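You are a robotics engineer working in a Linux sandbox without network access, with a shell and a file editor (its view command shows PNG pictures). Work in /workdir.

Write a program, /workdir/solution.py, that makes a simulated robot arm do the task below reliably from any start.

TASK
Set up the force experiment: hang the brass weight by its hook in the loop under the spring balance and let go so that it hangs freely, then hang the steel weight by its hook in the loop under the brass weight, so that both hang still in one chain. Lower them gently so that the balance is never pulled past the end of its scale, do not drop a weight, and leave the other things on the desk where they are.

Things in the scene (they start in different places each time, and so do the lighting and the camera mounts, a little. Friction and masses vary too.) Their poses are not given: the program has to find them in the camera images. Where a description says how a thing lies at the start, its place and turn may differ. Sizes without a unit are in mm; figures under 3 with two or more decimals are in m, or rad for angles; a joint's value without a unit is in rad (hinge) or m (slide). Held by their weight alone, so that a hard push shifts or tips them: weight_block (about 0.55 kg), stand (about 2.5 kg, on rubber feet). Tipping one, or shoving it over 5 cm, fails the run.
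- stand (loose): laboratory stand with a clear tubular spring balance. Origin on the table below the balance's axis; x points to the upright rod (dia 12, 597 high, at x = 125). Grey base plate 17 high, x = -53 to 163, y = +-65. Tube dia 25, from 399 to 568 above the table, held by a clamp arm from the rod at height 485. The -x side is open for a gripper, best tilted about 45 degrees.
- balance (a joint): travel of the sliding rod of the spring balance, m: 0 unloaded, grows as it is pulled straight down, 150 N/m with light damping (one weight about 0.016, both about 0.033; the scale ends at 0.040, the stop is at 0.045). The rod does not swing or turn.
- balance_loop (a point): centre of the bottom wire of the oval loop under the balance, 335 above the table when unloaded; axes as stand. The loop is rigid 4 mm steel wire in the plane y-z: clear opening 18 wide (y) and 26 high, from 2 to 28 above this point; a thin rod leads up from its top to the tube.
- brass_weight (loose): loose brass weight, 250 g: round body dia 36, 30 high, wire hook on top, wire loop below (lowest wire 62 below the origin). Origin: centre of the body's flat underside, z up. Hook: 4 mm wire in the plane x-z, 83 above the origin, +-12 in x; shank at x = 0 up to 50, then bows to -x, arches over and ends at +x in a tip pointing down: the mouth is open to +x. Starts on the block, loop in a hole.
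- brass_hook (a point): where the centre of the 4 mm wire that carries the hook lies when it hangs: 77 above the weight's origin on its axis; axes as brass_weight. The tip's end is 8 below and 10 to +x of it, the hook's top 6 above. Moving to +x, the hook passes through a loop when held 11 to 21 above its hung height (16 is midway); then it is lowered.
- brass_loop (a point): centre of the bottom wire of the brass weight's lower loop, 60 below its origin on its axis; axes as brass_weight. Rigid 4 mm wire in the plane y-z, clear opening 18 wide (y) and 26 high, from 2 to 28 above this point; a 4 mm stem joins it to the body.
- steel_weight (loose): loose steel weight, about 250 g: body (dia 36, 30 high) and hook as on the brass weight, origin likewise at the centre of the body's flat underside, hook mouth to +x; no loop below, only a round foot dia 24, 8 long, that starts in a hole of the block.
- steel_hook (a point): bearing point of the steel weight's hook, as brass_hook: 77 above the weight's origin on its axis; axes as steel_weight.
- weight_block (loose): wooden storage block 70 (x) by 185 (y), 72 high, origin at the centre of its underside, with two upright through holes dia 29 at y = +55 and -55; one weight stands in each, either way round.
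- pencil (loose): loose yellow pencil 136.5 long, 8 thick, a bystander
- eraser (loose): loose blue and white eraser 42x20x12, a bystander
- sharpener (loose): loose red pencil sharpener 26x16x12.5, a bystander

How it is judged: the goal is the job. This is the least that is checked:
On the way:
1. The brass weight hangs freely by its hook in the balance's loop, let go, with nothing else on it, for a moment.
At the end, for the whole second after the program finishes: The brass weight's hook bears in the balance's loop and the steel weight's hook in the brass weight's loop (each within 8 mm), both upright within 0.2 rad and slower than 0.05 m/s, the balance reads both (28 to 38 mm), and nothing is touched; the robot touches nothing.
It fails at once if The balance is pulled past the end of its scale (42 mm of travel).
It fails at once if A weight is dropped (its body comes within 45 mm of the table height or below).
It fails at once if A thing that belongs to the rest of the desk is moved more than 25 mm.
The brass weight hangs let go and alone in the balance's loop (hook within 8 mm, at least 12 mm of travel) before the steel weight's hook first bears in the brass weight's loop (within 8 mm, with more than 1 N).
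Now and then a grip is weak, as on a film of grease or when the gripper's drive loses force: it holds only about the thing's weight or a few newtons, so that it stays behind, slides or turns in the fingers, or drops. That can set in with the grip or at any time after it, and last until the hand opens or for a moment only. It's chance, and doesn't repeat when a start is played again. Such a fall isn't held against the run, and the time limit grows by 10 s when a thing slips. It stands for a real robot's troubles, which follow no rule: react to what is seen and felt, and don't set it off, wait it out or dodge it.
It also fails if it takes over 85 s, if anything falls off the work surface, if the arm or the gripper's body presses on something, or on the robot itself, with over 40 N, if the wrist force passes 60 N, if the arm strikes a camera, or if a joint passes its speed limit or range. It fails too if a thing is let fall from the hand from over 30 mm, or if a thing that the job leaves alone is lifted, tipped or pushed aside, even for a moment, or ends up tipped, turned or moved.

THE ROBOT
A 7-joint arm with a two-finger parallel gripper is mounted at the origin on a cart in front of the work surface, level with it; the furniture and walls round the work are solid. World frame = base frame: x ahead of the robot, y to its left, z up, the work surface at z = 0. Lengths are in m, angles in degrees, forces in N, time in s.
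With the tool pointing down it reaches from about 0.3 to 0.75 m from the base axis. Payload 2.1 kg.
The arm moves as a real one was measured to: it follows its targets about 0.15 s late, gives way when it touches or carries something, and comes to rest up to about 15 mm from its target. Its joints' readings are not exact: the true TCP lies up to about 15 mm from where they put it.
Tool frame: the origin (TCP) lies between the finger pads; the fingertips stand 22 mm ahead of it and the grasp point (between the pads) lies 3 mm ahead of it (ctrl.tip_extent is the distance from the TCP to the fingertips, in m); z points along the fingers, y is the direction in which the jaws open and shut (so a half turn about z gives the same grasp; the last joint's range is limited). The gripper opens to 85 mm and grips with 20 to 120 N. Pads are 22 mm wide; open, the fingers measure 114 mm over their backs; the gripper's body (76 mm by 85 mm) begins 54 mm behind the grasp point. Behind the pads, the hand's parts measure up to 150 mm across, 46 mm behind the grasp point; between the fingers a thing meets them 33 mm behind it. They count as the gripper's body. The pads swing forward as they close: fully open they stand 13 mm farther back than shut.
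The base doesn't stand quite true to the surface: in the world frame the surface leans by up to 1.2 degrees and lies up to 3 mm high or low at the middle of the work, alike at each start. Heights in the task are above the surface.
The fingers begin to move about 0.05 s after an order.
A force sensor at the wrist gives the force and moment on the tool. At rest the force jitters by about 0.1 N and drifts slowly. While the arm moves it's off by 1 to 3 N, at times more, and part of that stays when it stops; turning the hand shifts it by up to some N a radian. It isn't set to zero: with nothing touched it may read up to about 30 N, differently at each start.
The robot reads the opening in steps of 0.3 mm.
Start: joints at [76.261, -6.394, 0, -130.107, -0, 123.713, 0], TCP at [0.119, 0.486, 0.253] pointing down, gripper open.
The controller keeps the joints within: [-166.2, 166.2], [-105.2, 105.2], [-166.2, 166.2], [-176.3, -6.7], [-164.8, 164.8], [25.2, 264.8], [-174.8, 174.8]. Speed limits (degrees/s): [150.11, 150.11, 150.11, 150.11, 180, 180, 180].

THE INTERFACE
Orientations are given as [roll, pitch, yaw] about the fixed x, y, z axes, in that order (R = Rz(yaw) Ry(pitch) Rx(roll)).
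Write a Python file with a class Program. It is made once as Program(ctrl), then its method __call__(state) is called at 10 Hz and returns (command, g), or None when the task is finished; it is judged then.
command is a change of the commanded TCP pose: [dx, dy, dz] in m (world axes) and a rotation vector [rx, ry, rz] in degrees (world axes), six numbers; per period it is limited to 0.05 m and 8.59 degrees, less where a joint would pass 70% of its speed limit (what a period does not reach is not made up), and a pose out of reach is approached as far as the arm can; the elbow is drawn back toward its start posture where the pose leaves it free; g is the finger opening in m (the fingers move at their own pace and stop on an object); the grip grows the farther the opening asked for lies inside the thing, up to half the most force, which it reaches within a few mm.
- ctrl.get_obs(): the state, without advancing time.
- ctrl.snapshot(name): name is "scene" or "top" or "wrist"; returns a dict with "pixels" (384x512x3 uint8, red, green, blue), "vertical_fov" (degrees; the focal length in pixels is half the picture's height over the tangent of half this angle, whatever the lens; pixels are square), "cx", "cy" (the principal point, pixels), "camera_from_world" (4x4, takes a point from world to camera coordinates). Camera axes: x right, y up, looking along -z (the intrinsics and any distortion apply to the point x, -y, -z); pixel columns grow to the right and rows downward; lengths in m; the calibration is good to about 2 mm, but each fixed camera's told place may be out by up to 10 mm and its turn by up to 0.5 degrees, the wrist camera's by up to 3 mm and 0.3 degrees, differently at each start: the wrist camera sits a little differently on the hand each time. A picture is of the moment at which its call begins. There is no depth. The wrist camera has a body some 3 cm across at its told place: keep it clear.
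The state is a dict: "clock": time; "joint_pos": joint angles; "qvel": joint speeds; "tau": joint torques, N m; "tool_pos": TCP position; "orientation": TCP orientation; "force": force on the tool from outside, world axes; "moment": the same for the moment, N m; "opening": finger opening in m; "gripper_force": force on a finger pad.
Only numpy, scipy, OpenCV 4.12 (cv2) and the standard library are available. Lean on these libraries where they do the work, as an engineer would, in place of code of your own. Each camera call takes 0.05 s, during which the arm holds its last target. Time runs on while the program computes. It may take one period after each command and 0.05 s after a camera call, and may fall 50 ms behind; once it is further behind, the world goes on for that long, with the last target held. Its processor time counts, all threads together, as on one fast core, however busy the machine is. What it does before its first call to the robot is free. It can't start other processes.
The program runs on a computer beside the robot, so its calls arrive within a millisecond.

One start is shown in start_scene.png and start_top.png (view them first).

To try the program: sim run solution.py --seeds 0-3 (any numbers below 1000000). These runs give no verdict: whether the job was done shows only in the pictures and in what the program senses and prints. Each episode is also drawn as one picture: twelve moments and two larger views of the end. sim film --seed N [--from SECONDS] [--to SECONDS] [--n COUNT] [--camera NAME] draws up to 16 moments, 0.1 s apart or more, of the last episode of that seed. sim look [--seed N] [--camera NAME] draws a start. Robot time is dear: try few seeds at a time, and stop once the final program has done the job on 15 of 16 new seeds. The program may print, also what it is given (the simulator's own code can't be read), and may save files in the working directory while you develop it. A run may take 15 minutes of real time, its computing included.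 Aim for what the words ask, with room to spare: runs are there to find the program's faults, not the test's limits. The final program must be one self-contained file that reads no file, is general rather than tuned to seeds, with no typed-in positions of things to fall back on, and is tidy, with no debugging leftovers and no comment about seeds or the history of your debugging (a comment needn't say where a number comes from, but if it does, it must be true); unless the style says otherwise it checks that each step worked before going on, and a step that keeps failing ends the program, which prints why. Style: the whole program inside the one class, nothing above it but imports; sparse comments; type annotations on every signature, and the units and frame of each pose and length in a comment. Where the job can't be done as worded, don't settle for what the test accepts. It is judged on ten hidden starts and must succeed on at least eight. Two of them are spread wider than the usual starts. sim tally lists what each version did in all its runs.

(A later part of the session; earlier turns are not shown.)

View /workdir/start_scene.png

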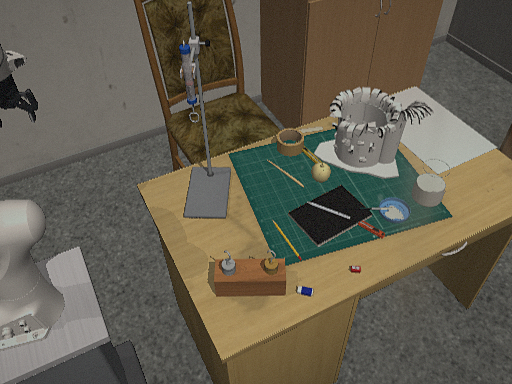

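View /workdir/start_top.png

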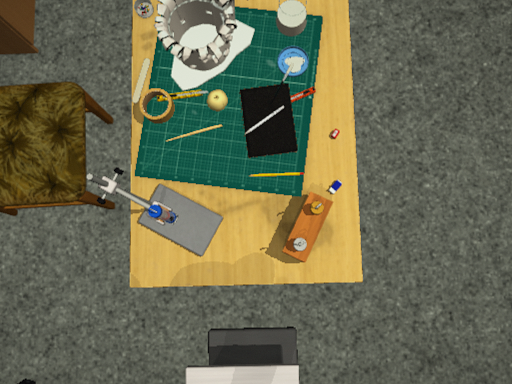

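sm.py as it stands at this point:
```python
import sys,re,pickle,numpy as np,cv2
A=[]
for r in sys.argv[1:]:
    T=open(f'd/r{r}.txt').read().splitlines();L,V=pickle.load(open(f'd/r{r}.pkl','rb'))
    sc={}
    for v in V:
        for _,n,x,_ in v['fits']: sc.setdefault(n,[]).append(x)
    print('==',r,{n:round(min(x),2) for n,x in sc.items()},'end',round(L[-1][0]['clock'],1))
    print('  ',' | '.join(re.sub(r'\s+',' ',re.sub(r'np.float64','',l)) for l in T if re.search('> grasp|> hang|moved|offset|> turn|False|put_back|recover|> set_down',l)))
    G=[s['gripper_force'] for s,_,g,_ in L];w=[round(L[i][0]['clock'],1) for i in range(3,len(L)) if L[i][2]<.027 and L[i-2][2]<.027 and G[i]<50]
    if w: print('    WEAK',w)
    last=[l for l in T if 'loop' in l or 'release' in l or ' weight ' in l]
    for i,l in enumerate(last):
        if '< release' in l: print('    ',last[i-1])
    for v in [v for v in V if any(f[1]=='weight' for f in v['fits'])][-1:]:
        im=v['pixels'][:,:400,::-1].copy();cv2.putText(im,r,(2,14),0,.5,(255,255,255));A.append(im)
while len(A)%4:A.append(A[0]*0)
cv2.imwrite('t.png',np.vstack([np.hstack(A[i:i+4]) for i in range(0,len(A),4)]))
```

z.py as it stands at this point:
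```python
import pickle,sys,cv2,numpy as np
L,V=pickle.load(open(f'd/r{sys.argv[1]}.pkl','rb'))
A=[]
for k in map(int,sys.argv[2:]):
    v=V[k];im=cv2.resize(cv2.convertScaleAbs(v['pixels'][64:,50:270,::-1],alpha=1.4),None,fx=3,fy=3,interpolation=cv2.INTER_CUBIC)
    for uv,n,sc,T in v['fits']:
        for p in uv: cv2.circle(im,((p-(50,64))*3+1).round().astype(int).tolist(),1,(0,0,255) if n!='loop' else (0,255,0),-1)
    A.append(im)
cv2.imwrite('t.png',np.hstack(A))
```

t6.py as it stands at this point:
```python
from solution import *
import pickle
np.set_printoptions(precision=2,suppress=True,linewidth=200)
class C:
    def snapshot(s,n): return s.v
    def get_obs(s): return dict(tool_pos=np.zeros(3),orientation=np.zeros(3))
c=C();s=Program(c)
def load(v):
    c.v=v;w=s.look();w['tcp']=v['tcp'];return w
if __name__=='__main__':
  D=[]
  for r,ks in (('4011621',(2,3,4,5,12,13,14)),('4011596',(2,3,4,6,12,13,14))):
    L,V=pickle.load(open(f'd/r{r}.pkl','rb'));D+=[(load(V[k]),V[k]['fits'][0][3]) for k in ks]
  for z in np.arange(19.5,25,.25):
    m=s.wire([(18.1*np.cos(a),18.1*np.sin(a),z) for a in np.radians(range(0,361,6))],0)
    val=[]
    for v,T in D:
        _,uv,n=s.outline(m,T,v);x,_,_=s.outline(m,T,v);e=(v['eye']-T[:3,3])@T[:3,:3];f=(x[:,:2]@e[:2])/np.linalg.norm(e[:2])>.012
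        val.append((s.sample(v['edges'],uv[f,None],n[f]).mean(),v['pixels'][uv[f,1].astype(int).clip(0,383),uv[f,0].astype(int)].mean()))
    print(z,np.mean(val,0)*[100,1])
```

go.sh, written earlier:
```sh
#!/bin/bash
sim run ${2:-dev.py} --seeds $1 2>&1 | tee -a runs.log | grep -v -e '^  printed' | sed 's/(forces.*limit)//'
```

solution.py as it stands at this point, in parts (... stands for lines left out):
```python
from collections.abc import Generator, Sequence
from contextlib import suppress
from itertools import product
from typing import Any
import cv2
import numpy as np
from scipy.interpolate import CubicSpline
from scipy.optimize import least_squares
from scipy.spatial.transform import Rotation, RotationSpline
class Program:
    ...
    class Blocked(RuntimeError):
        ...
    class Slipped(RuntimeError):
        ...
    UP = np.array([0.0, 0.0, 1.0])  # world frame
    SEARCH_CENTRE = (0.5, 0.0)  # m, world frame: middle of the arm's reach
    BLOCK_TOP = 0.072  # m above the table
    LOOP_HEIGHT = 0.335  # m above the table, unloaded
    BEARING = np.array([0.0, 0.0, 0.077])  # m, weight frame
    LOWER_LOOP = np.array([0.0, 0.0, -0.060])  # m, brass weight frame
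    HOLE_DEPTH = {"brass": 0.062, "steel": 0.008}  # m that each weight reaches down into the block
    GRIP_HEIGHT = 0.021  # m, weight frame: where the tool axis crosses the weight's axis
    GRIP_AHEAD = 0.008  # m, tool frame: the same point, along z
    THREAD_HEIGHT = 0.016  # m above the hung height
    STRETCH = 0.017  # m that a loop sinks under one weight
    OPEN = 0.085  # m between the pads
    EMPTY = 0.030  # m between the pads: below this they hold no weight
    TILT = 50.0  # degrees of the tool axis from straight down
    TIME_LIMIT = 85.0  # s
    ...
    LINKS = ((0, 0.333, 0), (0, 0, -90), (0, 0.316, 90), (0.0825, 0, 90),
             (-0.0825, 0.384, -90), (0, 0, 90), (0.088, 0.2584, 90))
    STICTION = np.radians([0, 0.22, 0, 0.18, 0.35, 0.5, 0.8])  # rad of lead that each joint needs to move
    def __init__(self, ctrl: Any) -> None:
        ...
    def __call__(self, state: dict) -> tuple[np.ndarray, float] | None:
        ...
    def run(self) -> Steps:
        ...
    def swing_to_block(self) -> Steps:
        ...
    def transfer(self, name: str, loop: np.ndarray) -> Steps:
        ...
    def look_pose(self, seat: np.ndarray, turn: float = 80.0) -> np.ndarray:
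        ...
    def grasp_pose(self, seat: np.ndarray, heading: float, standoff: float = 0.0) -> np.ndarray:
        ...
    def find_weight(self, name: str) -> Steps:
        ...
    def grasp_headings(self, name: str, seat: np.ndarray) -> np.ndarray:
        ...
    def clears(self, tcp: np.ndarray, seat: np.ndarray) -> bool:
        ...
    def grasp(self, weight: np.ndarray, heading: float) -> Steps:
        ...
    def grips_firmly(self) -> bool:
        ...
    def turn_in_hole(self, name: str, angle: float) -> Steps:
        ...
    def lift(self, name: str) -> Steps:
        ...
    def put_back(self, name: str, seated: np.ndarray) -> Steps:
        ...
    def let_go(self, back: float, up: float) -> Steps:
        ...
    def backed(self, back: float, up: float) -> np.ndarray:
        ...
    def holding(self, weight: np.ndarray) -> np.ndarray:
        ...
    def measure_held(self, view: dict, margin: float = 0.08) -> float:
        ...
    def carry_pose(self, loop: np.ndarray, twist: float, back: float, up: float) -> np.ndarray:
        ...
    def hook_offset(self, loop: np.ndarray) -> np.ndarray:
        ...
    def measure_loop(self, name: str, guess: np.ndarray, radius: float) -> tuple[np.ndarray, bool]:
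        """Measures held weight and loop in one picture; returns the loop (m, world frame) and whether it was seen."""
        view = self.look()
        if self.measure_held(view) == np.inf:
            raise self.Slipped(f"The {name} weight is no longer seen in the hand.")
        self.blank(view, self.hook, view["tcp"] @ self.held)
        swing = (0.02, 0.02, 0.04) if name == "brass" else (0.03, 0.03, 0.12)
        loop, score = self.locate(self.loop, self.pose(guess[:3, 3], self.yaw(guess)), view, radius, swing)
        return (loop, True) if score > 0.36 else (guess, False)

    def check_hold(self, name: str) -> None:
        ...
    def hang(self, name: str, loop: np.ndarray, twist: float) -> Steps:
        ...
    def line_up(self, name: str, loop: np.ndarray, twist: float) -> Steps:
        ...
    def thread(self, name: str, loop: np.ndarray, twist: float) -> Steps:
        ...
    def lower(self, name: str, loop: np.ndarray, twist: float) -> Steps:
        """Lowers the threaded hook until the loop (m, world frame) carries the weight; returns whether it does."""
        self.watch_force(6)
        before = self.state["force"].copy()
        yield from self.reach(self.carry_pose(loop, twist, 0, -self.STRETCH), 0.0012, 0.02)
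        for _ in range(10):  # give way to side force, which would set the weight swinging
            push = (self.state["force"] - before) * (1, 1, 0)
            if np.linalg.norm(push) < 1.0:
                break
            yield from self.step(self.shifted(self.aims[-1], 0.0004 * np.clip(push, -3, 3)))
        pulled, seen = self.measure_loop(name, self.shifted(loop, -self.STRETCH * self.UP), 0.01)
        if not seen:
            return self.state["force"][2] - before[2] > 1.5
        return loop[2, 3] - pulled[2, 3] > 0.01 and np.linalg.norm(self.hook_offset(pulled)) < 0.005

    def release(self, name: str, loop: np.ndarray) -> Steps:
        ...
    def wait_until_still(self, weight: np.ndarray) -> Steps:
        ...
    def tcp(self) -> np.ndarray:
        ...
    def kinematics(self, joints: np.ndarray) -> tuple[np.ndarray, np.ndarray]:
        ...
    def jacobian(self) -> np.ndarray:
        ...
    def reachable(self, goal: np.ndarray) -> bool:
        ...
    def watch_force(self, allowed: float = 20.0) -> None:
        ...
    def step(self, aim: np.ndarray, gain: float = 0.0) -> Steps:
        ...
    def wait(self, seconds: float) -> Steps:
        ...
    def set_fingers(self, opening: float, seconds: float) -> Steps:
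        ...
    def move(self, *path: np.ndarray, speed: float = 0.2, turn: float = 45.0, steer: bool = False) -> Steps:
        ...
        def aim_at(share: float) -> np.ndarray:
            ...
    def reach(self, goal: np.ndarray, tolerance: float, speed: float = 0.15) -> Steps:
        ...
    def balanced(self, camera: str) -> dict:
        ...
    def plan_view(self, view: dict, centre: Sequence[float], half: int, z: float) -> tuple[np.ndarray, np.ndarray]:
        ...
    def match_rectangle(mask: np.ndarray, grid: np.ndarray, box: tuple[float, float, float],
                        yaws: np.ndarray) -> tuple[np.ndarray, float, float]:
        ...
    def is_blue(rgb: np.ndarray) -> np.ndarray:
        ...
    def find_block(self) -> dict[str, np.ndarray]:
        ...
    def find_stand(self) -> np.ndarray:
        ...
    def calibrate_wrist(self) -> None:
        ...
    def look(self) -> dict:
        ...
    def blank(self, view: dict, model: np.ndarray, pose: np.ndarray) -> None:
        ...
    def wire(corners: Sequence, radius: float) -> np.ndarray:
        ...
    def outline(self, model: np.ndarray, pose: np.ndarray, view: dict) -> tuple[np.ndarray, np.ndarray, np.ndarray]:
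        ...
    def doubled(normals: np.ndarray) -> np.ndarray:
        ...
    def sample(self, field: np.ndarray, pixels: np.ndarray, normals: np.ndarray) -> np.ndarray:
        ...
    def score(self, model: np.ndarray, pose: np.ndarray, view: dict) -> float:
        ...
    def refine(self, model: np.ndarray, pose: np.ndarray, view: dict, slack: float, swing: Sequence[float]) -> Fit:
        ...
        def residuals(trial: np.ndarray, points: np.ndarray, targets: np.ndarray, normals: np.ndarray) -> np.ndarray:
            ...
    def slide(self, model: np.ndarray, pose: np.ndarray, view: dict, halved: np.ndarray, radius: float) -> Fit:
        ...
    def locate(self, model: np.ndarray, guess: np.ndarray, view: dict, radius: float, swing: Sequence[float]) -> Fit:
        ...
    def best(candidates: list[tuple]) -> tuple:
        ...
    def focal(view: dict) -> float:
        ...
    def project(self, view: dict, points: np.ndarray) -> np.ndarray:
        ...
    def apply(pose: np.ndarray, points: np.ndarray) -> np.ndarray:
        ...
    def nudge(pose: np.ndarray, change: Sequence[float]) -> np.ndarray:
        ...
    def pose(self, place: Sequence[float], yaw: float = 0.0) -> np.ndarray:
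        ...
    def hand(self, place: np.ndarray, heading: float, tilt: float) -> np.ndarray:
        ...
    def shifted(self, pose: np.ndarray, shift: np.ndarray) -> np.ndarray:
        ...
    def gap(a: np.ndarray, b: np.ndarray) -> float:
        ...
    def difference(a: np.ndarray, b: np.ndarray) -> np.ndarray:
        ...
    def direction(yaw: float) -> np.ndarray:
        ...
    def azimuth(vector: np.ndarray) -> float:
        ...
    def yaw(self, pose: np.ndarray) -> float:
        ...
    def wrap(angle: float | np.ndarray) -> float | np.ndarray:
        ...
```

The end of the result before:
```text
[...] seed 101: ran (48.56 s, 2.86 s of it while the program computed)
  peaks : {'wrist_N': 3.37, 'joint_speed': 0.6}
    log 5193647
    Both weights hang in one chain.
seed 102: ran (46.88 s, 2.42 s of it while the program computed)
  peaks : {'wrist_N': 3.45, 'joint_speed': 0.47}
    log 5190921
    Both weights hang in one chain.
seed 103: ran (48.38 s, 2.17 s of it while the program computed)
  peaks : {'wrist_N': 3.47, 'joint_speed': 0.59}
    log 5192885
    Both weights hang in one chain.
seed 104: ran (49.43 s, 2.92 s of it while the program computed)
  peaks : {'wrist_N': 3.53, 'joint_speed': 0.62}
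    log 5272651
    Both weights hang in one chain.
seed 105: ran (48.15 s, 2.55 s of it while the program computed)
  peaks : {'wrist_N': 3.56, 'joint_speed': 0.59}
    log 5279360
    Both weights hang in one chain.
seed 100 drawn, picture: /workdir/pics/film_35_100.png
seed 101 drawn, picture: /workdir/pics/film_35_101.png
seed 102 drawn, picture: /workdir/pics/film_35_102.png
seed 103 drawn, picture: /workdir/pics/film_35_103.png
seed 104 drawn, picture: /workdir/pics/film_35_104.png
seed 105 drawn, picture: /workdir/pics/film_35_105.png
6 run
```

```bash
cd /workdir; python3 sm.py 5185028 5193299 5193647 5190921 5192885 5272651 5279360; cut -c1-140 d/r5193299.txt | head -70
```

View /workdir/pics/film_35_100.png

```text
== 5185028 {'pads': 0.74, 'body': 0.6, 'weight': 0.56, 'loop': 0.53} end 62.9
    4.9 > grasp 84.14 |  11.6 > hang brass |  19.3 hook offset [ 0.4 1.3 14.1] |  21.4 hook offset [ 0.2 0. -1.2] |  26.1 > grasp 101.42 |  32.3 > hang steel |  37.1 > put_back steel |  43.6 < put_back None |  44.8 > grasp 101.24 |  50.4 > hang steel |  57.3 hook offset [ 0.2 0.1 16.6] |  59.4 hook offset [ 0.8 0.3 -1.1]
      23.9   v11 weight 0.65 [506.3  92.4 235.8] d [ 1.3  1.2 -1.9] tilt [-1.2 -0.6] yaw 86.57
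      62.0   v32 weight 0.67 [507.9  90.8  84.4] d [ 0.5 -0.6  0. ] tilt [-0.7  0.7] yaw 83.70
== 5193299 {'pads': 0.76, 'body': 0.56, 'weight': 0.56, 'loop': 0.57} end 59.1
    5.0 > grasp 76.72 |  10.9 > turn_in_hole brass -28.37 |  14.9 > grasp 76.52 |  21.4 > hang brass |  30.6 hook offset [ 1.2 -0.2 13.6] |  32.8 hook offset [-0.6 0.4 -1.5] |  38.0 > grasp 108.49 |  44.4 > hang steel 5.43 |  53.3 hook offset [ 0.8 -0.1 14.6] |  55.6 hook offset [ 0.3 0.1 -0.6]
      35.4   v15 weight 0.67 [504.8  57.9 240.1] d [ 3.1  0.5 -0.9] tilt [-1.5  0.6] yaw 42.33
      58.1   v26 weight 0.65 [507.8  59.3  86.6] d [ 3.9  1.5 -0.1] tilt [-2.  -0.1] yaw 45.77
== 5193647 {'pads': 0.79, 'body': 0.61, 'weight': 0.28, 'loop': 0.56} end 47.2
    4.3 > grasp 125.96 |  11.6 > hang brass |  19.9 hook offset [ 0.5 0.4 13.2] |  22.0 hook offset [-0.5 0.2 -1.4] |  26.4 > grasp 121.08 |  32.6 > hang steel |  40.9 hook offset [ 1.6 0.7 14.6] |  43.7 hook offset [ 0.8 0.4 -0.9]
      24.5   v11 weight 0.63 [500.2 135.7 238.2] d [ 2.2  0.1 -1.5] tilt [-1.2  0.9] yaw 52.26
      46.2   v22 weight 0.65 [501.9 137.2  84.6] d [ 1.7  0.9 -1.1] tilt [-1.2  0.5] yaw 52.58
== 5190921 {'pads': 0.74, 'body': 0.61, 'weight': 0.52, 'loop': 0.52} end 45.5
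    4.2 > grasp 95.97 |  11.4 > hang brass |  17.8 hook offset [-0.7 1.9 13.2] |  20.0 hook offset [-3.3 -0.8 1.5] |  25.8 > grasp 98.48 |  32.2 > hang steel |  39.8 hook offset [ 1.1 1.4 15.3] |  42.0 hook offset [ 0.7 0.4 -1.2]
      22.6   v11 weight 0.66 [462.1 111.  236.7] d [ 1.9  2.3 -2.9] tilt [-1.   1.4] yaw 73.01
      44.5   v23 weight 0.68 [462.9 111.4  84.5] d [ 1.1  1.3 -0.3] tilt [-1.1  0.2] yaw 73.69
== 5192885 {'pads': 0.77, 'body': 0.55, 'weight': 0.56, 'loop': 0.51} end 47.0
    4.5 > grasp 74.96 |  8.9 held moved 2.09 |  11.2 > hang brass 4.94 |  19.4 hook offset [ 0.2 -0.3 14.7] |  21.6 hook offset [-0.5 -0.1 -1.5] |  26.6 > grasp 79.71 |  32.2 > hang steel |  41.4 hook offset [ 0.6 0.5 15.7] |  43.5 hook offset [ 0.8 0.3 -1.3]
      24.1   v11 weight 0.65 [545.3  59.7 241.3] d [ 2.5  0.3 -0.2] tilt [-1.2  0.9] yaw 58.89
      46.0   v22 weight 0.67 [546.   59.6  86.2] d [ 2.4  0.9 -0.4] tilt [-1.3  0.5] yaw 58.30
== 5272651 {'pads': 0.75, 'body': 0.57, 'weight': 0.24, 'loop': 0.61} end 48.1
    4.9 > grasp 84.13 |  9.5 held moved 2.21 |  11.7 > hang brass |  20.0 hook offset [ 0. 1. 14.7] |  22.1 hook offset [-0.2 0.2 -1.2] |  26.6 > grasp 94.50 |  33.7 > hang steel |  41.7 hook offset [ 0.9 0.3 15.3] |  44.5 hook offset [ 0.6 0.2 -1. ]
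      24.7   v11 weight 0.66 [465.  -20.6 236.1] d [ 2.2  0.7 -2. ] tilt [-1.2  0.5] yaw 52.79
      47.1   v22 weight 0.62 [466.8 -19.9  83.7] d [ 1.4  0.2 -0.8] tilt [-1.   0.4] yaw 53.25
== 5279360 {'pads': 0.78, 'body': 0.54, 'weight': 0.57, 'loop': 0.58} end 46.8
    5.7 > grasp 86.73 |  12.8 > hang brass |  19.9 hook offset [-1.6 1.7 15. ] |  22.1 hook offset [-0.4 0.2 -1.5] |  27.7 > grasp 75.71 |  33.8 > hang steel |  41.0 hook offset [ 0.1 0.8 17. ] |  43.3 hook offset [ 0.7 0.3 -1.2]
      24.6   v12 weight 0.63 [484.3 107.8 237.7] d [ 1.5  0.8 -0.8] tilt [-1.1  0.8] yaw 69.68
      45.8   v24 weight 0.65 [486.6 109.   85.4] d [ 1.6  0.7 -0.4] tilt [-1.3  0.3] yaw 69.56
  0.0   v0 pads 0.76 [120.2 487.5 250.1] d [ 1.5  1.9 -0.9] tilt [-0.1 -0.3] yaw 76.26
  4.6 > find_weight brass
  5.0   reach 0.40 [ 4.5 -1.3  1.5] [ 0.3 -0.8 -0.9] F [ 5.3 -5.8 -2.6] q [-35  41 -13 -88  61 103  51] g 85.10 0.00
  5.0   v1 body 0.57 [ 619.5 -291.8   68.1] d [-2.8  7.1 -3.9] tilt [-0.1  0.2] yaw 0.00
  5.0   v1 weight 0.62 [ 619.3 -292.5   68.7] d [-0.2 -0.7  0.6] tilt [0. 1.] yaw 117.94
  5.0 < find_weight
  5.0 > grasp 76.72
  6.7   reach 1.65 [-0.3 -4.4 -0.1] [ 0.4 -0.4  1.5] F [ 6.  -5.7 -2.5] q [-45  58   5 -58  38  87  52] g 85.10 0.00
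  6.7   v2 weight 0.63 [ 620.1 -294.4   67.8] d [ 0.8 -1.9 -1. ] tilt [0.1 1.3] yaw 116.64
  9.4   reach 2.73 [-1.7  2.3  1.3] [-0.1  0.1 -0. ] F [ 5.6 -5.7 -2.4] q [-50  57  15 -67  31  97  53] g 85.10 0.00
  9.4   v3 weight 0.66 [ 621.  -294.    68.2] d [0.9 0.4 0.5] tilt [0.  1.2] yaw 116.59
  9.9   reach 0.52 [-0.4  0.8 -0.4] [-0.1  0.2 -0.3] F [ 5.2 -5.4 -2.3] q [-50  58  16 -66  31  97  54] g 85.10 0.00
 10.9   v4 weight 0.63 [ 621.4 -294.    68.1] d [-0.6  1.1 -0.2] tilt [0.1 1.3] yaw 116.41
 10.9 < grasp True
 10.9 > turn_in_hole brass -28.37
 14.1 < turn_in_hole None
 14.1 > find_weight brass
 14.9   reach 0.80 [-4.1  0.2  0. ] [-0.1  0.2 -1. ] F [ 5.3 -5.2 -2.5] q [-62  41  21 -92  40 116  59] g 85.10 0.00
 14.9   v5 body 0.56 [ 618.7 -293.9   65.9] d [-2.8  0.1 -2.2] tilt [-0.1  0.2] yaw 0.00
 14.9   v5 weight 0.65 [ 618.6 -294.8   66.7] d [-0.1 -0.9  0.9] tilt [-0.3  1.3] yaw 85.15
 14.9 < find_weight
 14.9 > grasp 76.52
 16.4   reach 1.47 [ 1.4 -2.7 -2.9] [ 0.6 -0.2  1.1] F [ 5.5 -5.6 -2.6] q [-54  60  21 -58  25  91  57] g 85.10 0.00
 16.4   v6 weight 0.62 [ 618.3 -295.9   66.1] d [-0.2 -1.1 -0.7] tilt [0.2 1. ] yaw 84.88
 18.1   reach 1.72 [-0.5  1.4  0.4] [-0.3  0.1 -0. ] F [ 5.5 -5.3 -2.3] q [-54  58  21 -67  26  99  55] g 85.10 0.00
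 18.1   v7 weight 0.64 [ 619.  -295.5   67.5] d [0.6 0.4 1.5] tilt [-0.1  1.3] yaw 85.84
 19.2   v8 weight 0.63 [ 617.4 -294.3   67.6] d [-1.5  0.1  0.1] tilt [-0.5  1.2] yaw 87.14
 19.2 < grasp True
 19.2 > lift brass
 20.0   v9 weight 0.60 [ 619.3 -298.2   79.8] d [0. 0. 0.] tilt [-1.1  1.9] yaw 87.00
 21.4   v10 weight 0.62 [ 616.7 -295.6  149. ] d [ 0.  0. -0.] tilt [-0.5  1.5] yaw 87.09
 21.4 < lift None
 21.4 > hang brass
 25.4   reach 0.50 [-0.7  1.9  3. ] [ 0.7 -0.2 -0.6] F [ 5.8 -5.4 -4.7] q [ -29  -42   16 -161   75  133   85] g 34.20 59.70
 25.4   v11 weight 0.62 [446.6  -0.7 311.1] d [-0. -0.  0.] tilt [-0.2 -0.7] yaw 42.44
 25.4   v11 loop 0.59 [499.6  56.4 333.6] d [ 1.2 11.4 -1.4] tilt [-1.4 -0. ] yaw 43.05
 25.4 > line_up brass
 28.0   reach 2.53 [ 2.6 -0.5  0.7] [-0.2 -0.4  0.2] F [ 5.8 -5.9 -5. ] q [  -6  -29    6 -157   82  152   79] g 34.20 59.70
 28.0   v12 weight 0.62 [483.4  38.1 273.3] d [ 0. -0.  0.] tilt [-0.4  0.2] yaw 43.26
 28.0   v12 loop 0.57 [501.8  57.4 335. ] d [2.1 1.  1.4] tilt [-1.5  1.3] yaw 43.20
 28.0 < line_up True
 28.0 > thread brass
 29.3   reach 1.34 [ 0.7  0.3 -0.3] [-0.   0.1 -0. ] F [ 6.  -5.5 -5.3] q [   0  -27    2 -156   81  155   81] g 34.20 59.70
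 30.6   reach 1.30 [ 1.2  0.2 -1.3] [-0.4  0.2  0.2] F [ 6.  -5.8 -5. ] q [   5  -24   -1 -154   81  158   81] g 34.20 59.70
 30.6   v13 weight 0.56 [502.9  57.4 272.7] d [0. 0. 0.] tilt [0.2 0.4] yaw 43.44
 30.6   v13 loop 0.65 [502.5  57.2 336.1] d [ 0.7 -0.2  1.1] tilt [-1.5  0.7] yaw 43.38
 30.6   hook offset [ 1.2 -0.2 13.6]
 32.8   reach 2.22 [0.  0.1 0.1] [ 0.  -0.1 -0. ] F [ 6.2 -5.2 -2.7] q [   8  -21   -3 -154   92  159   69] g 34.20 59.80
 32.8   v14 weight 0.62 [502.2  57.4 241.7] d [0. 0. 0.] tilt [-0.1 -0. ] yaw 43.18
 32.8   v14 loop 0.57 [502.7  57.5 320.2] d [0.6 0.2 1.7] tilt [-1.5  0.7] yaw 43.48
 32.8   hook offset [-0.6  0.4 -1.5]
 32.8 < thread True
 32.8 > release brass
 35.4   v15 weight 0.67 [504.8  57.9 240.1] d [ 3.1  0.5 -0.9] tilt [-1.5  0.6] yaw 42.33
 35.4 < release
 35.4 < hang
 37.8 > find_weight steel
 38.0   reach 0.20 [ 5.1 -0.3 -2.5] [-0.3 -0.2 -0.7] F [ 5.4 -5.1 -2.9] q [ -29   27  -23 -113   62  105   41] g 85.10 0.00
 38.0   v16 body 0.61 [ 514.1 -256.    67.7] d [-3.6  9.  -4.3] tilt [-0. -0.] yaw -0.00
 38.0   v16 weight 0.68 [ 514.  -256.4   68.2] d [-0.  -0.4  0.5] tilt [-0.2  0.4] yaw 125.47
 38.0 < find_weight
 38.0 > grasp 108.49
 40.3   reach 2.29 [ 0.2 -2.7 -0. ] [0.1 0.  0.7] F [ 5.5 -6.  -2.8] q [-42  56   5 -60  22  72  31] g 85.10 0.00
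 40.3   v17 weight 0.68 [ 515.1 -261.4   67.3] d [ 1.1 -5.  -0.9] tilt [0.3 0.7] yaw 126.06
 42.0   reach 1.73 [-1.1  0.7  1.4] [-0.2 -0.  -0.1] F [ 5.  -5.7 -2.6] q [-44  53   9 -70  19  80  31] g 85.10 0.00
 42.0   v18 weight 0.65 [ 515.9 -261.2   68.3] d [0.8 0.2 1. ] tilt [0.2 1.2] yaw 125.26
 43.1   v19 weight 0.59 [ 514.  -261.7   68.5] d [-1.8 -0.6  0.2] tilt [-0.1  1.2] yaw 125.87
 43.1 < grasp True
 43.1 > lift steel
 44.0   v20 weight 0.61 [ 518.1 -262.7   79.1] d [ 0.  0. -0.] tilt [-0.5  1.7] yaw 125.52
```

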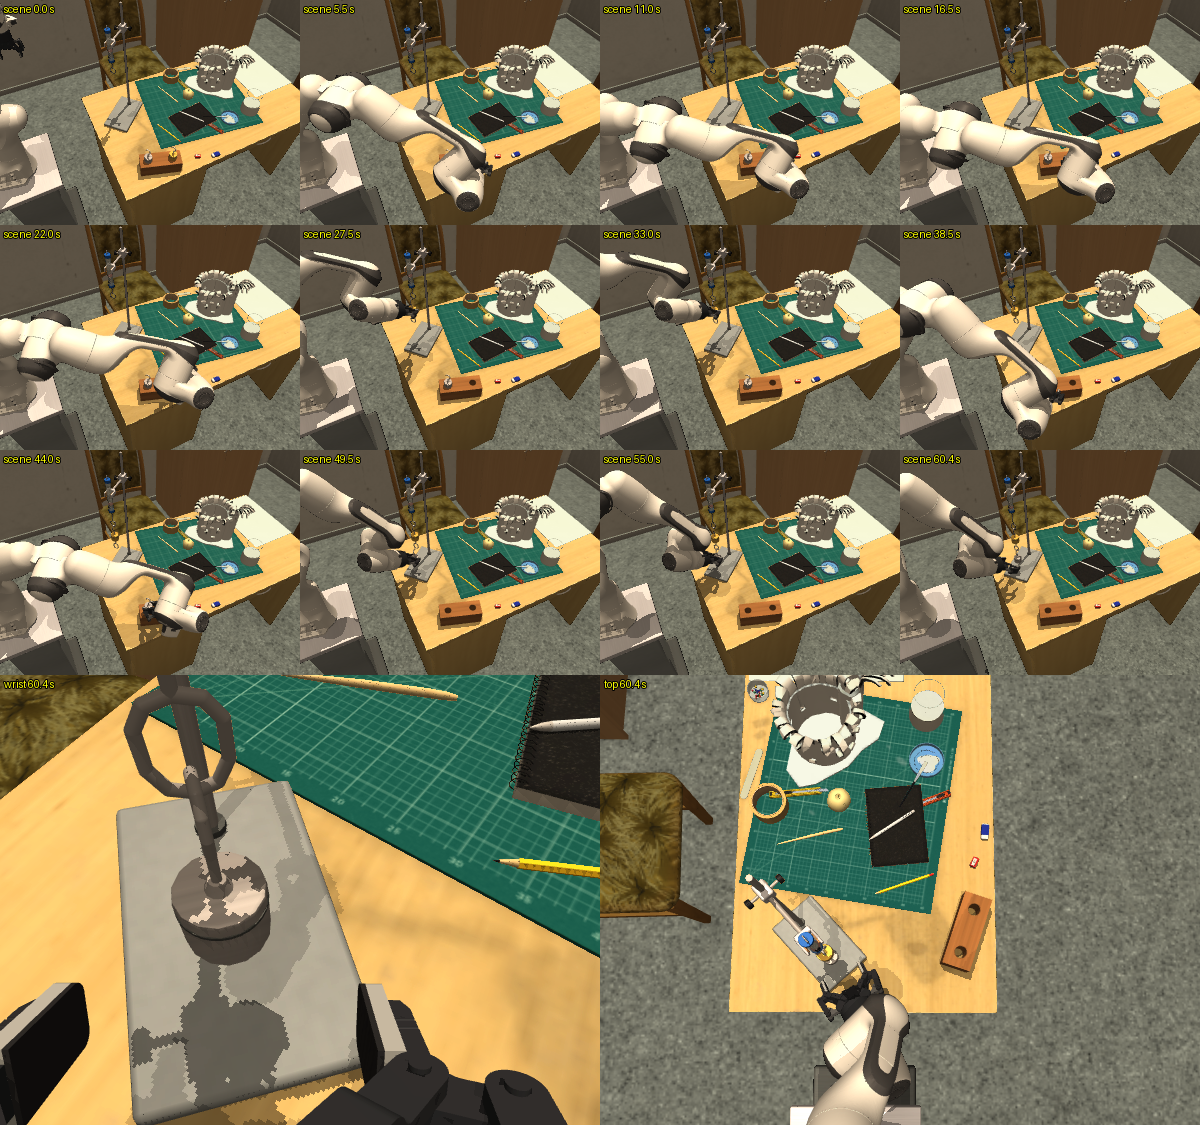

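```bash
cd /workdir; tail -14 d/r5193647.txt; tail -12 d/r5272651.txt; sed -n '/> hang brass/,/< release/p' d/r5190921.txt | cut -c1-150; python3 z.py 5190921 8 9 10
```

View /workdir/t.png

```text
 43.7 < thread True
 43.7 > release steel
 46.2   v22 weight 0.65 [501.9 137.2  84.6] d [ 1.7  0.9 -1.1] tilt [-1.2  0.5] yaw 52.58
 46.2 < release
 46.2 < hang
 46.2 > wait_until_still
 46.5   v23 weight 0.64 [502.6 136.9  84.6] d [ 0.7 -0.4  0. ] tilt [-1.4  0.6] yaw 52.48
 46.6   v24 weight 0.64 [502.2 136.5  84.6] d [-0.4 -0.4 -0. ] tilt [-1.3  0.7] yaw 52.29
 46.8   v25 weight 0.64 [501.6 136.3  84.7] d [-0.7 -0.2  0.1] tilt [-1.2  0.7] yaw 52.48
 46.9   v26 weight 0.65 [501.5 136.6  84.5] d [-0.1  0.3 -0.2] tilt [-1.1  0.8] yaw 52.75
 47.1   v27 weight 0.65 [501.9 136.8  84.7] d [0.4 0.2 0.2] tilt [-1.3  0.6] yaw 52.57
 47.2   v28 weight 0.65 [502.2 137.   84.6] d [ 0.3  0.1 -0.2] tilt [-1.3  0.6] yaw 52.61
 47.2 < wait_until_still None
 47.2 END
 47.1   v22 weight 0.62 [466.8 -19.9  83.7] d [ 1.4  0.2 -0.8] tilt [-1.   0.4] yaw 53.25
 47.1 < release
 47.1 < hang
 47.1 > wait_until_still
 47.3   v23 weight 0.61 [466.8 -19.9  83.6] d [ 0.  -0.  -0.2] tilt [-1.   0.5] yaw 52.98
 47.5   v24 weight 0.62 [466.8 -20.1  83.7] d [-0.  -0.2  0.1] tilt [-1.   0.4] yaw 53.15
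 47.6   v25 weight 0.62 [466.7 -20.1  83.8] d [-0.  -0.   0.1] tilt [-1.   0.4] yaw 53.09
 47.8   v26 weight 0.62 [466.8 -20.1  83.7] d [ 0.  0. -0.] tilt [-1.   0.3] yaw 53.09
 47.9   v27 weight 0.62 [466.8 -20.1  83.7] d [ 0. -0.  0.] tilt [-1.   0.4] yaw 53.12
 48.1   v28 weight 0.62 [466.8 -20.1  83.8] d [-0.  0.  0.] tilt [-1.1  0.3] yaw 53.11
 48.1 < wait_until_still None
 48.1 END
 11.4 > hang brass
 13.4   reach 0.30 [-3.6  0.   1.7] [-0.3  1.   0.5] F [ 5.6 -4.4 -3.2] q [ -22  -26    6 -147   59  113   70] g 34.20 60.80
 13.4   v7 weight 0.58 [445.7  52.1 309.6] d [-0.  0.  0.] tilt [1.  0.3] yaw 72.46
 13.4   v7 loop 0.58 [459.3 108.7 330.6] d [-12.1 -10.1  -4.4] tilt [-1.   1.3] yaw 71.57
 13.4 > line_up brass
 15.0   reach 1.53 [ 1.   1.5 -2.1] [ 0.1 -0.2 -0.1] F [ 5.4 -4.2 -3.1] q [  -9  -24    0 -152   65  125   67] g 34.20 60.80
 15.0   v8 weight 0.52 [452.1  85.5 267.5] d [0. 0. 0.] tilt [-0.2 -0.1] yaw 71.46
 15.0   v8 loop 0.57 [460.2 108.7 333.5] d [ 0.9 -0.   3. ] tilt [-1.9 -0.2] yaw 71.06
 15.0 < line_up True
 15.0 > thread brass
 16.2   reach 1.23 [0.6 0.4 1.3] [ 0.2  0.  -0.1] F [ 5.2 -4.1 -3.2] q [  -4  -24   -4 -152   64  127   69] g 34.20 60.90
 17.8   reach 1.60 [-1.5 -0.2 -1.2] [-0.2  0.1  0. ] F [ 5.3 -3.9 -3.3] q [   4  -24   -7 -152   63  131   71] g 34.20 60.90
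 17.8   v9 weight 0.60 [458.7 108.5 271.3] d [0. 0. 0.] tilt [0.1 0.2] yaw 71.07
 17.8   v9 loop 0.60 [461.2 108.8 335.2] d [1.  0.1 1.6] tilt [-2.  -0.4] yaw 70.65
 17.8   hook offset [-0.7  1.9 13.2]
 20.0   reach 2.23 [0.1 0.7 0.2] [ 0.2 -0.1  0.1] F [ 5.2 -3.3 -0.8] q [   8  -20  -11 -153   67  134   65] g 34.20 60.90
 20.0   v10 weight 0.58 [460.9 109.6 240.6] d [-0.  0.  0.] tilt [-0.1 -0.2] yaw 71.14
 20.0   v10 loop 0.52 [461.1 112.8 316.4] d [ 0.4  4.1 -0.9] tilt [-1.4 -4.5] yaw 70.98
 20.0   hook offset [-3.3 -0.8  1.5]
 20.0 < thread True
 20.0 > release brass
 22.6   v11 weight 0.66 [462.1 111.  236.7] d [ 1.9  2.3 -2.9] tilt [-1.   1.4] yaw 73.01
 22.6 < release
```

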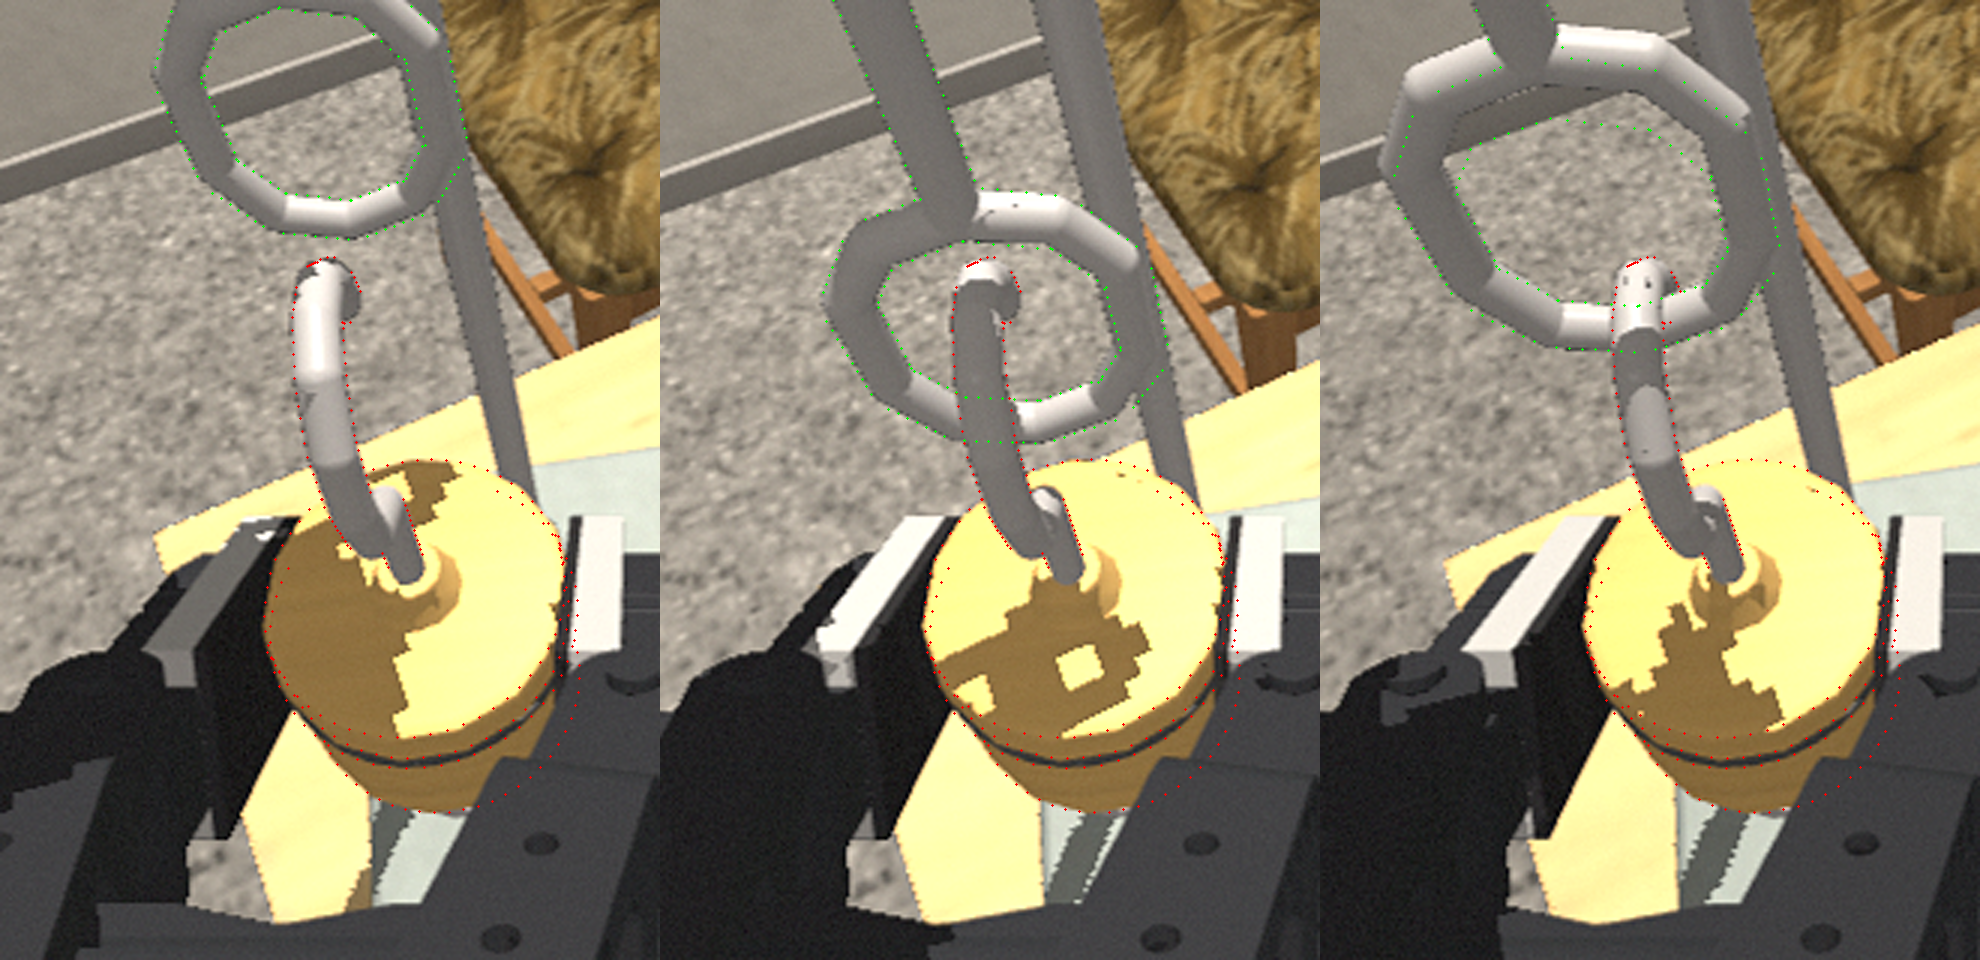

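```bash
cd /workdir; grep -E 'weight 0\.[2-4]' d/r5193647.txt d/r5272651.txt; python3 z.py 5193647 20 21; cp t.png s.png; python3 z.py 5272651 20 21; python3 -c "
import cv2,numpy as np
cv2.imwrite('t.png',cv2.resize(np.hstack([cv2.imread('s.png'),cv2.imread('t.png')]),None,fx=.75,fy=.75))"
```

View /workdir/t.png

```text
d/r5193647.txt: 19.9   v9 weight 0.49 [498.4 135.  271. ] d [0. 0. 0.] tilt [-0.1  0.7] yaw 54.53
d/r5193647.txt: 40.9   v20 weight 0.49 [500.8 137.7 118.8] d [-0.  -0.2  0.5] tilt [-0.1 -0.5] yaw 53.16
d/r5193647.txt: 40.9   v20 weight 0.41 [498.8 141.4 113.1] d [ 1.   7.1 -5.8] tilt [ 3.3 -3.4] yaw 59.11
d/r5193647.txt: 40.9   v20 weight 0.41 [503.2 144.6 116.2] d [-0.5  3.  -2.6] tilt [ -5.1 -10. ] yaw 68.10
d/r5193647.txt: 40.9   v20 weight 0.28 [496.6 135.8 116.4] d [ 1.8  5.3 -4.2] tilt [10.1  9.9] yaw 53.98
d/r5193647.txt: 40.9   v20 weight 0.30 [505.9 144.6 127.9] d [-0.9 -0.9  7.7] tilt [-16.5 -18.8] yaw 47.96
d/r5193647.txt: 40.9   v20 weight 0.46 [500.8 138.  118.3] d [ 0. -0. -0.] tilt [-0.  -0.2] yaw 53.31
d/r5193647.txt: 43.7   v21 weight 0.48 [501.3 136.3  86.2] d [0. 0. 0.] tilt [-0.1 -0.1] yaw 53.04
d/r5272651.txt: 41.7   v20 weight 0.44 [465.6 -19.3 117.2] d [-0.1  0.1 -0. ] tilt [ 0.  -0.4] yaw 54.27
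d/r5272651.txt: 41.7   v20 weight 0.35 [463.3 -16.2 111.9] d [ 0.4  6.9 -5.9] tilt [ 3.9 -2.6] yaw 57.91
d/r5272651.txt: 41.7   v20 weight 0.34 [468.1 -13.1 118.4] d [-0.4  2.7  0.7] tilt [ -5.2 -10.8] yaw 64.96
d/r5272651.txt: 41.7   v20 weight 0.24 [462.  -22.8 116.4] d [ 2.   4.  -3.1] tilt [ 8.9 11.7] yaw 58.06
d/r5272651.txt: 41.7   v20 weight 0.29 [472.6  -9.3 121.6] d [1.2 2.6 2.5] tilt [-16.5 -19.2] yaw 55.79
d/r5272651.txt: 41.7   v20 weight 0.41 [465.7 -19.4 117.3] d [-0. -0. -0.] tilt [ 0.2 -0.1] yaw 53.04
d/r5272651.txt: 44.5   v21 weight 0.49 [466.6 -20.4  85. ] d [-0.  0. -0.] tilt [-0.2 -0.2] yaw 53.09
```

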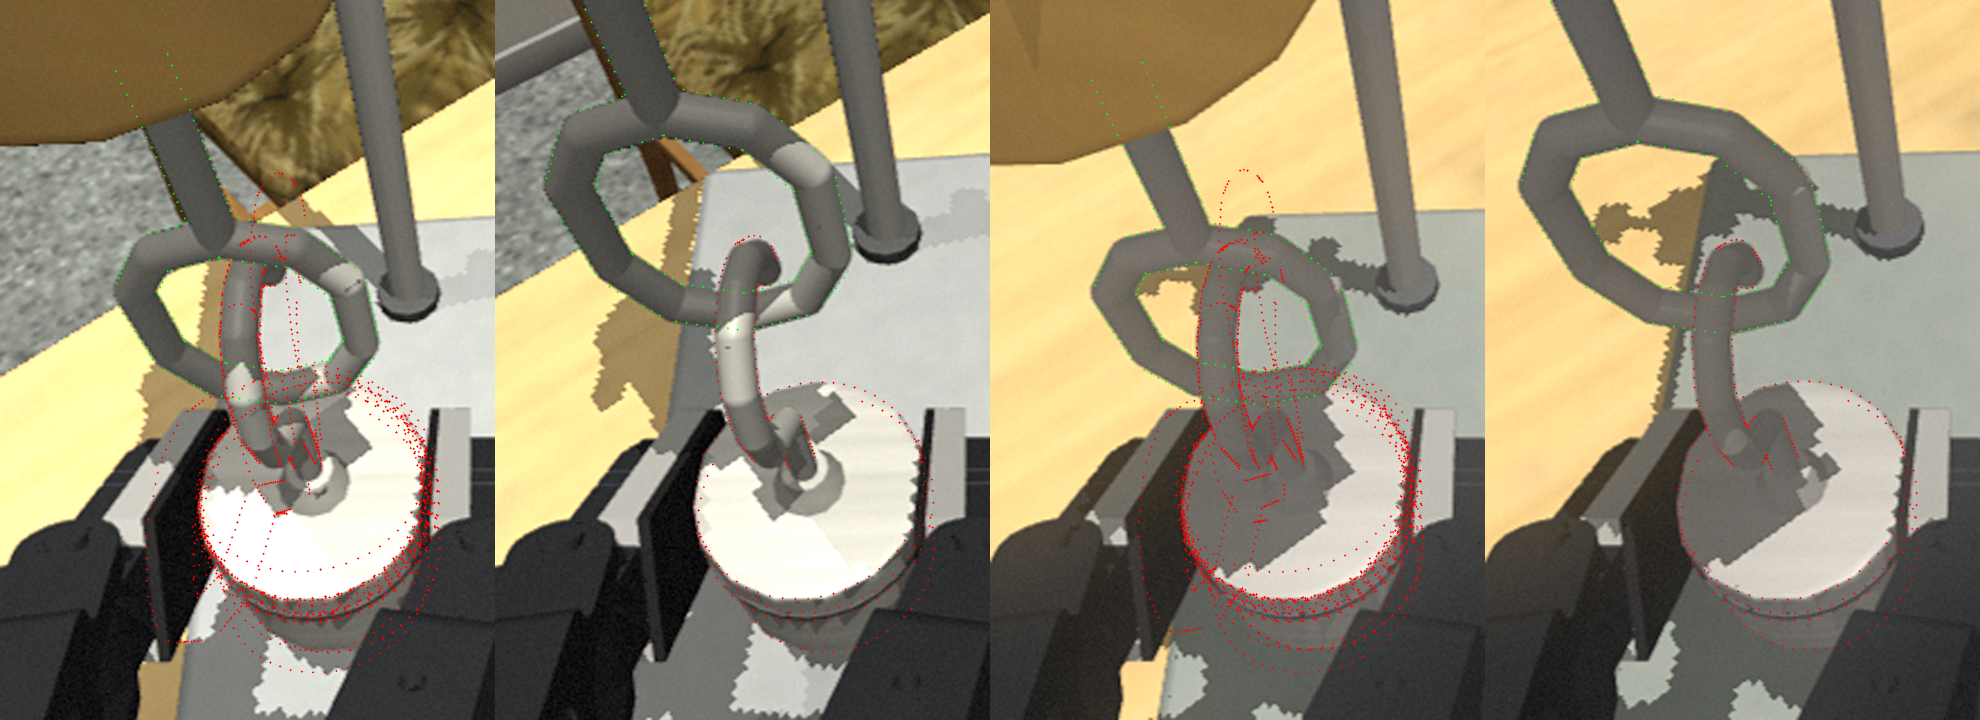

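```bash
cd /workdir; python3 - <<'E'
exec(open('ed.py').read())
R('swing = (0.02, 0.02, 0.04) if name == "brass" else (0.03, 0.03, 0.12)','swing = (0.004, 0.004, 0.04) if name == "brass" else (0.015, 0.015, 0.12)  # rad, loop frame')
R("np.linalg.norm(self.hook_offset(pulled)) < 0.005","np.linalg.norm(self.hook_offset(pulled)) < 0.007")
save()
E
cat > t9.py <<'E'
from t6 import *
import glob
E=[]
for f in sorted(glob.glob('d/r*.pkl')):
    L,V=pickle.load(open(f,'rb'))
    for k,v in enumerate(V[:-1]):
        for F in v['fits']:
            if F[1]=='loop' and F[3][2,3]>.3 and np.linalg.norm(v['eye']-F[3][:3,3])<.15:
                w=load(v);s.blank(w,s.hook,v['tcp']@V[k+1]['held'])
                T,sc=s.locate(s.loop,s.pose(F[3][:3,3],s.yaw(F[3])),w,.01,(.004,.004,.04));E.append((s.gap(T,F[3])*1000,sc))
                if E[-1][0]>2: print(f,k,(T-F[3])[:3,3]*1000,sc,F[2])
print(len(E),np.percentile(E,[0,5,50,95],axis=0))
E
python3 t9.py; ./go.sh 200-207 solution.py
```

```text
d/r4011596.pkl 8 [-1.37 -1.32  2.06] 0.5483012449593396 0.6936084748118381
d/r4241307.pkl 7 [-1.32 -5.65  7.1 ] 0.5484068603887767 0.43292441105859886
d/r5190921.pkl 9 [-0.44  1.41 -1.77] 0.5603660898347355 0.5955516098149565
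d/r5190921.pkl 10 [-0.23 -1.5   2.1 ] 0.4647930986208062 0.5189541657320037
65 [[0.07 0.39]
 [0.12 0.49]
 [0.35 0.56]
 [2.11 0.68]]
seed 200: ran (49.39 s, 2.69 s of it while the program computed)
  peaks : {'wrist_N': 3.6, 'joint_speed': 0.62}
    Both weights hang in one chain.
seed 201: ran (55.36 s, 2.86 s of it while the program computed)
  peaks : {'wrist_N': 3.72, 'joint_speed': 0.6}
    The brass weight slipped while it was lifted.
    Both weights hang in one chain.
seed 202: ran (51.08 s, 3.12 s of it while the program computed)
  peaks : {'wrist_N': 3.47, 'joint_speed': 0.62}
    Both weights hang in one chain.
seed 203: ran (47.75 s, 2.4 s of it while the program computed)
  peaks : {'wrist_N': 3.39, 'joint_speed': 0.61}
    Both weights hang in one chain.
seed 204: ran (43.82 s, 1.62 s of it while the program computed)
  peaks : {'wrist_N': 7.52, 'joint_speed': 0.53}
    The steel weight slipped while it was lifted.
    Stopped: the steel weight does not go back into its hole
seed 205: ran (46.5 s, 2.5 s of it while the program computed)
  peaks : {'wrist_N': 3.56, 'joint_speed': 0.52}
    Both weights hang in one chain.
seed 206: ran (48.02 s, 2.97 s of it while the program computed)
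  peaks : {'wrist_N': 3.42, 'joint_speed': 0.55}
    Both weights hang in one chain.
seed 207: ran (59.67 s, 2.77 s of it while the program computed)
  peaks : {'wrist_N': 3.33, 'joint_speed': 0.51}
    Both weights hang in one chain.
seed 200 drawn, picture: /workdir/pics/film_43_200.png
seed 201 drawn, picture: /workdir/pics/film_43_201.png
seed 202 drawn, picture: /workdir/pics/film_43_202.png
seed 203 drawn, picture: /workdir/pics/film_43_203.png
seed 204 drawn, picture: /workdir/pics/film_43_204.png
seed 205 drawn, picture: /workdir/pics/film_43_205.png
seed 206 drawn, picture: /workdir/pics/film_43_206.png
seed 207 drawn, picture: /workdir/pics/film_43_207.png
8 run
```

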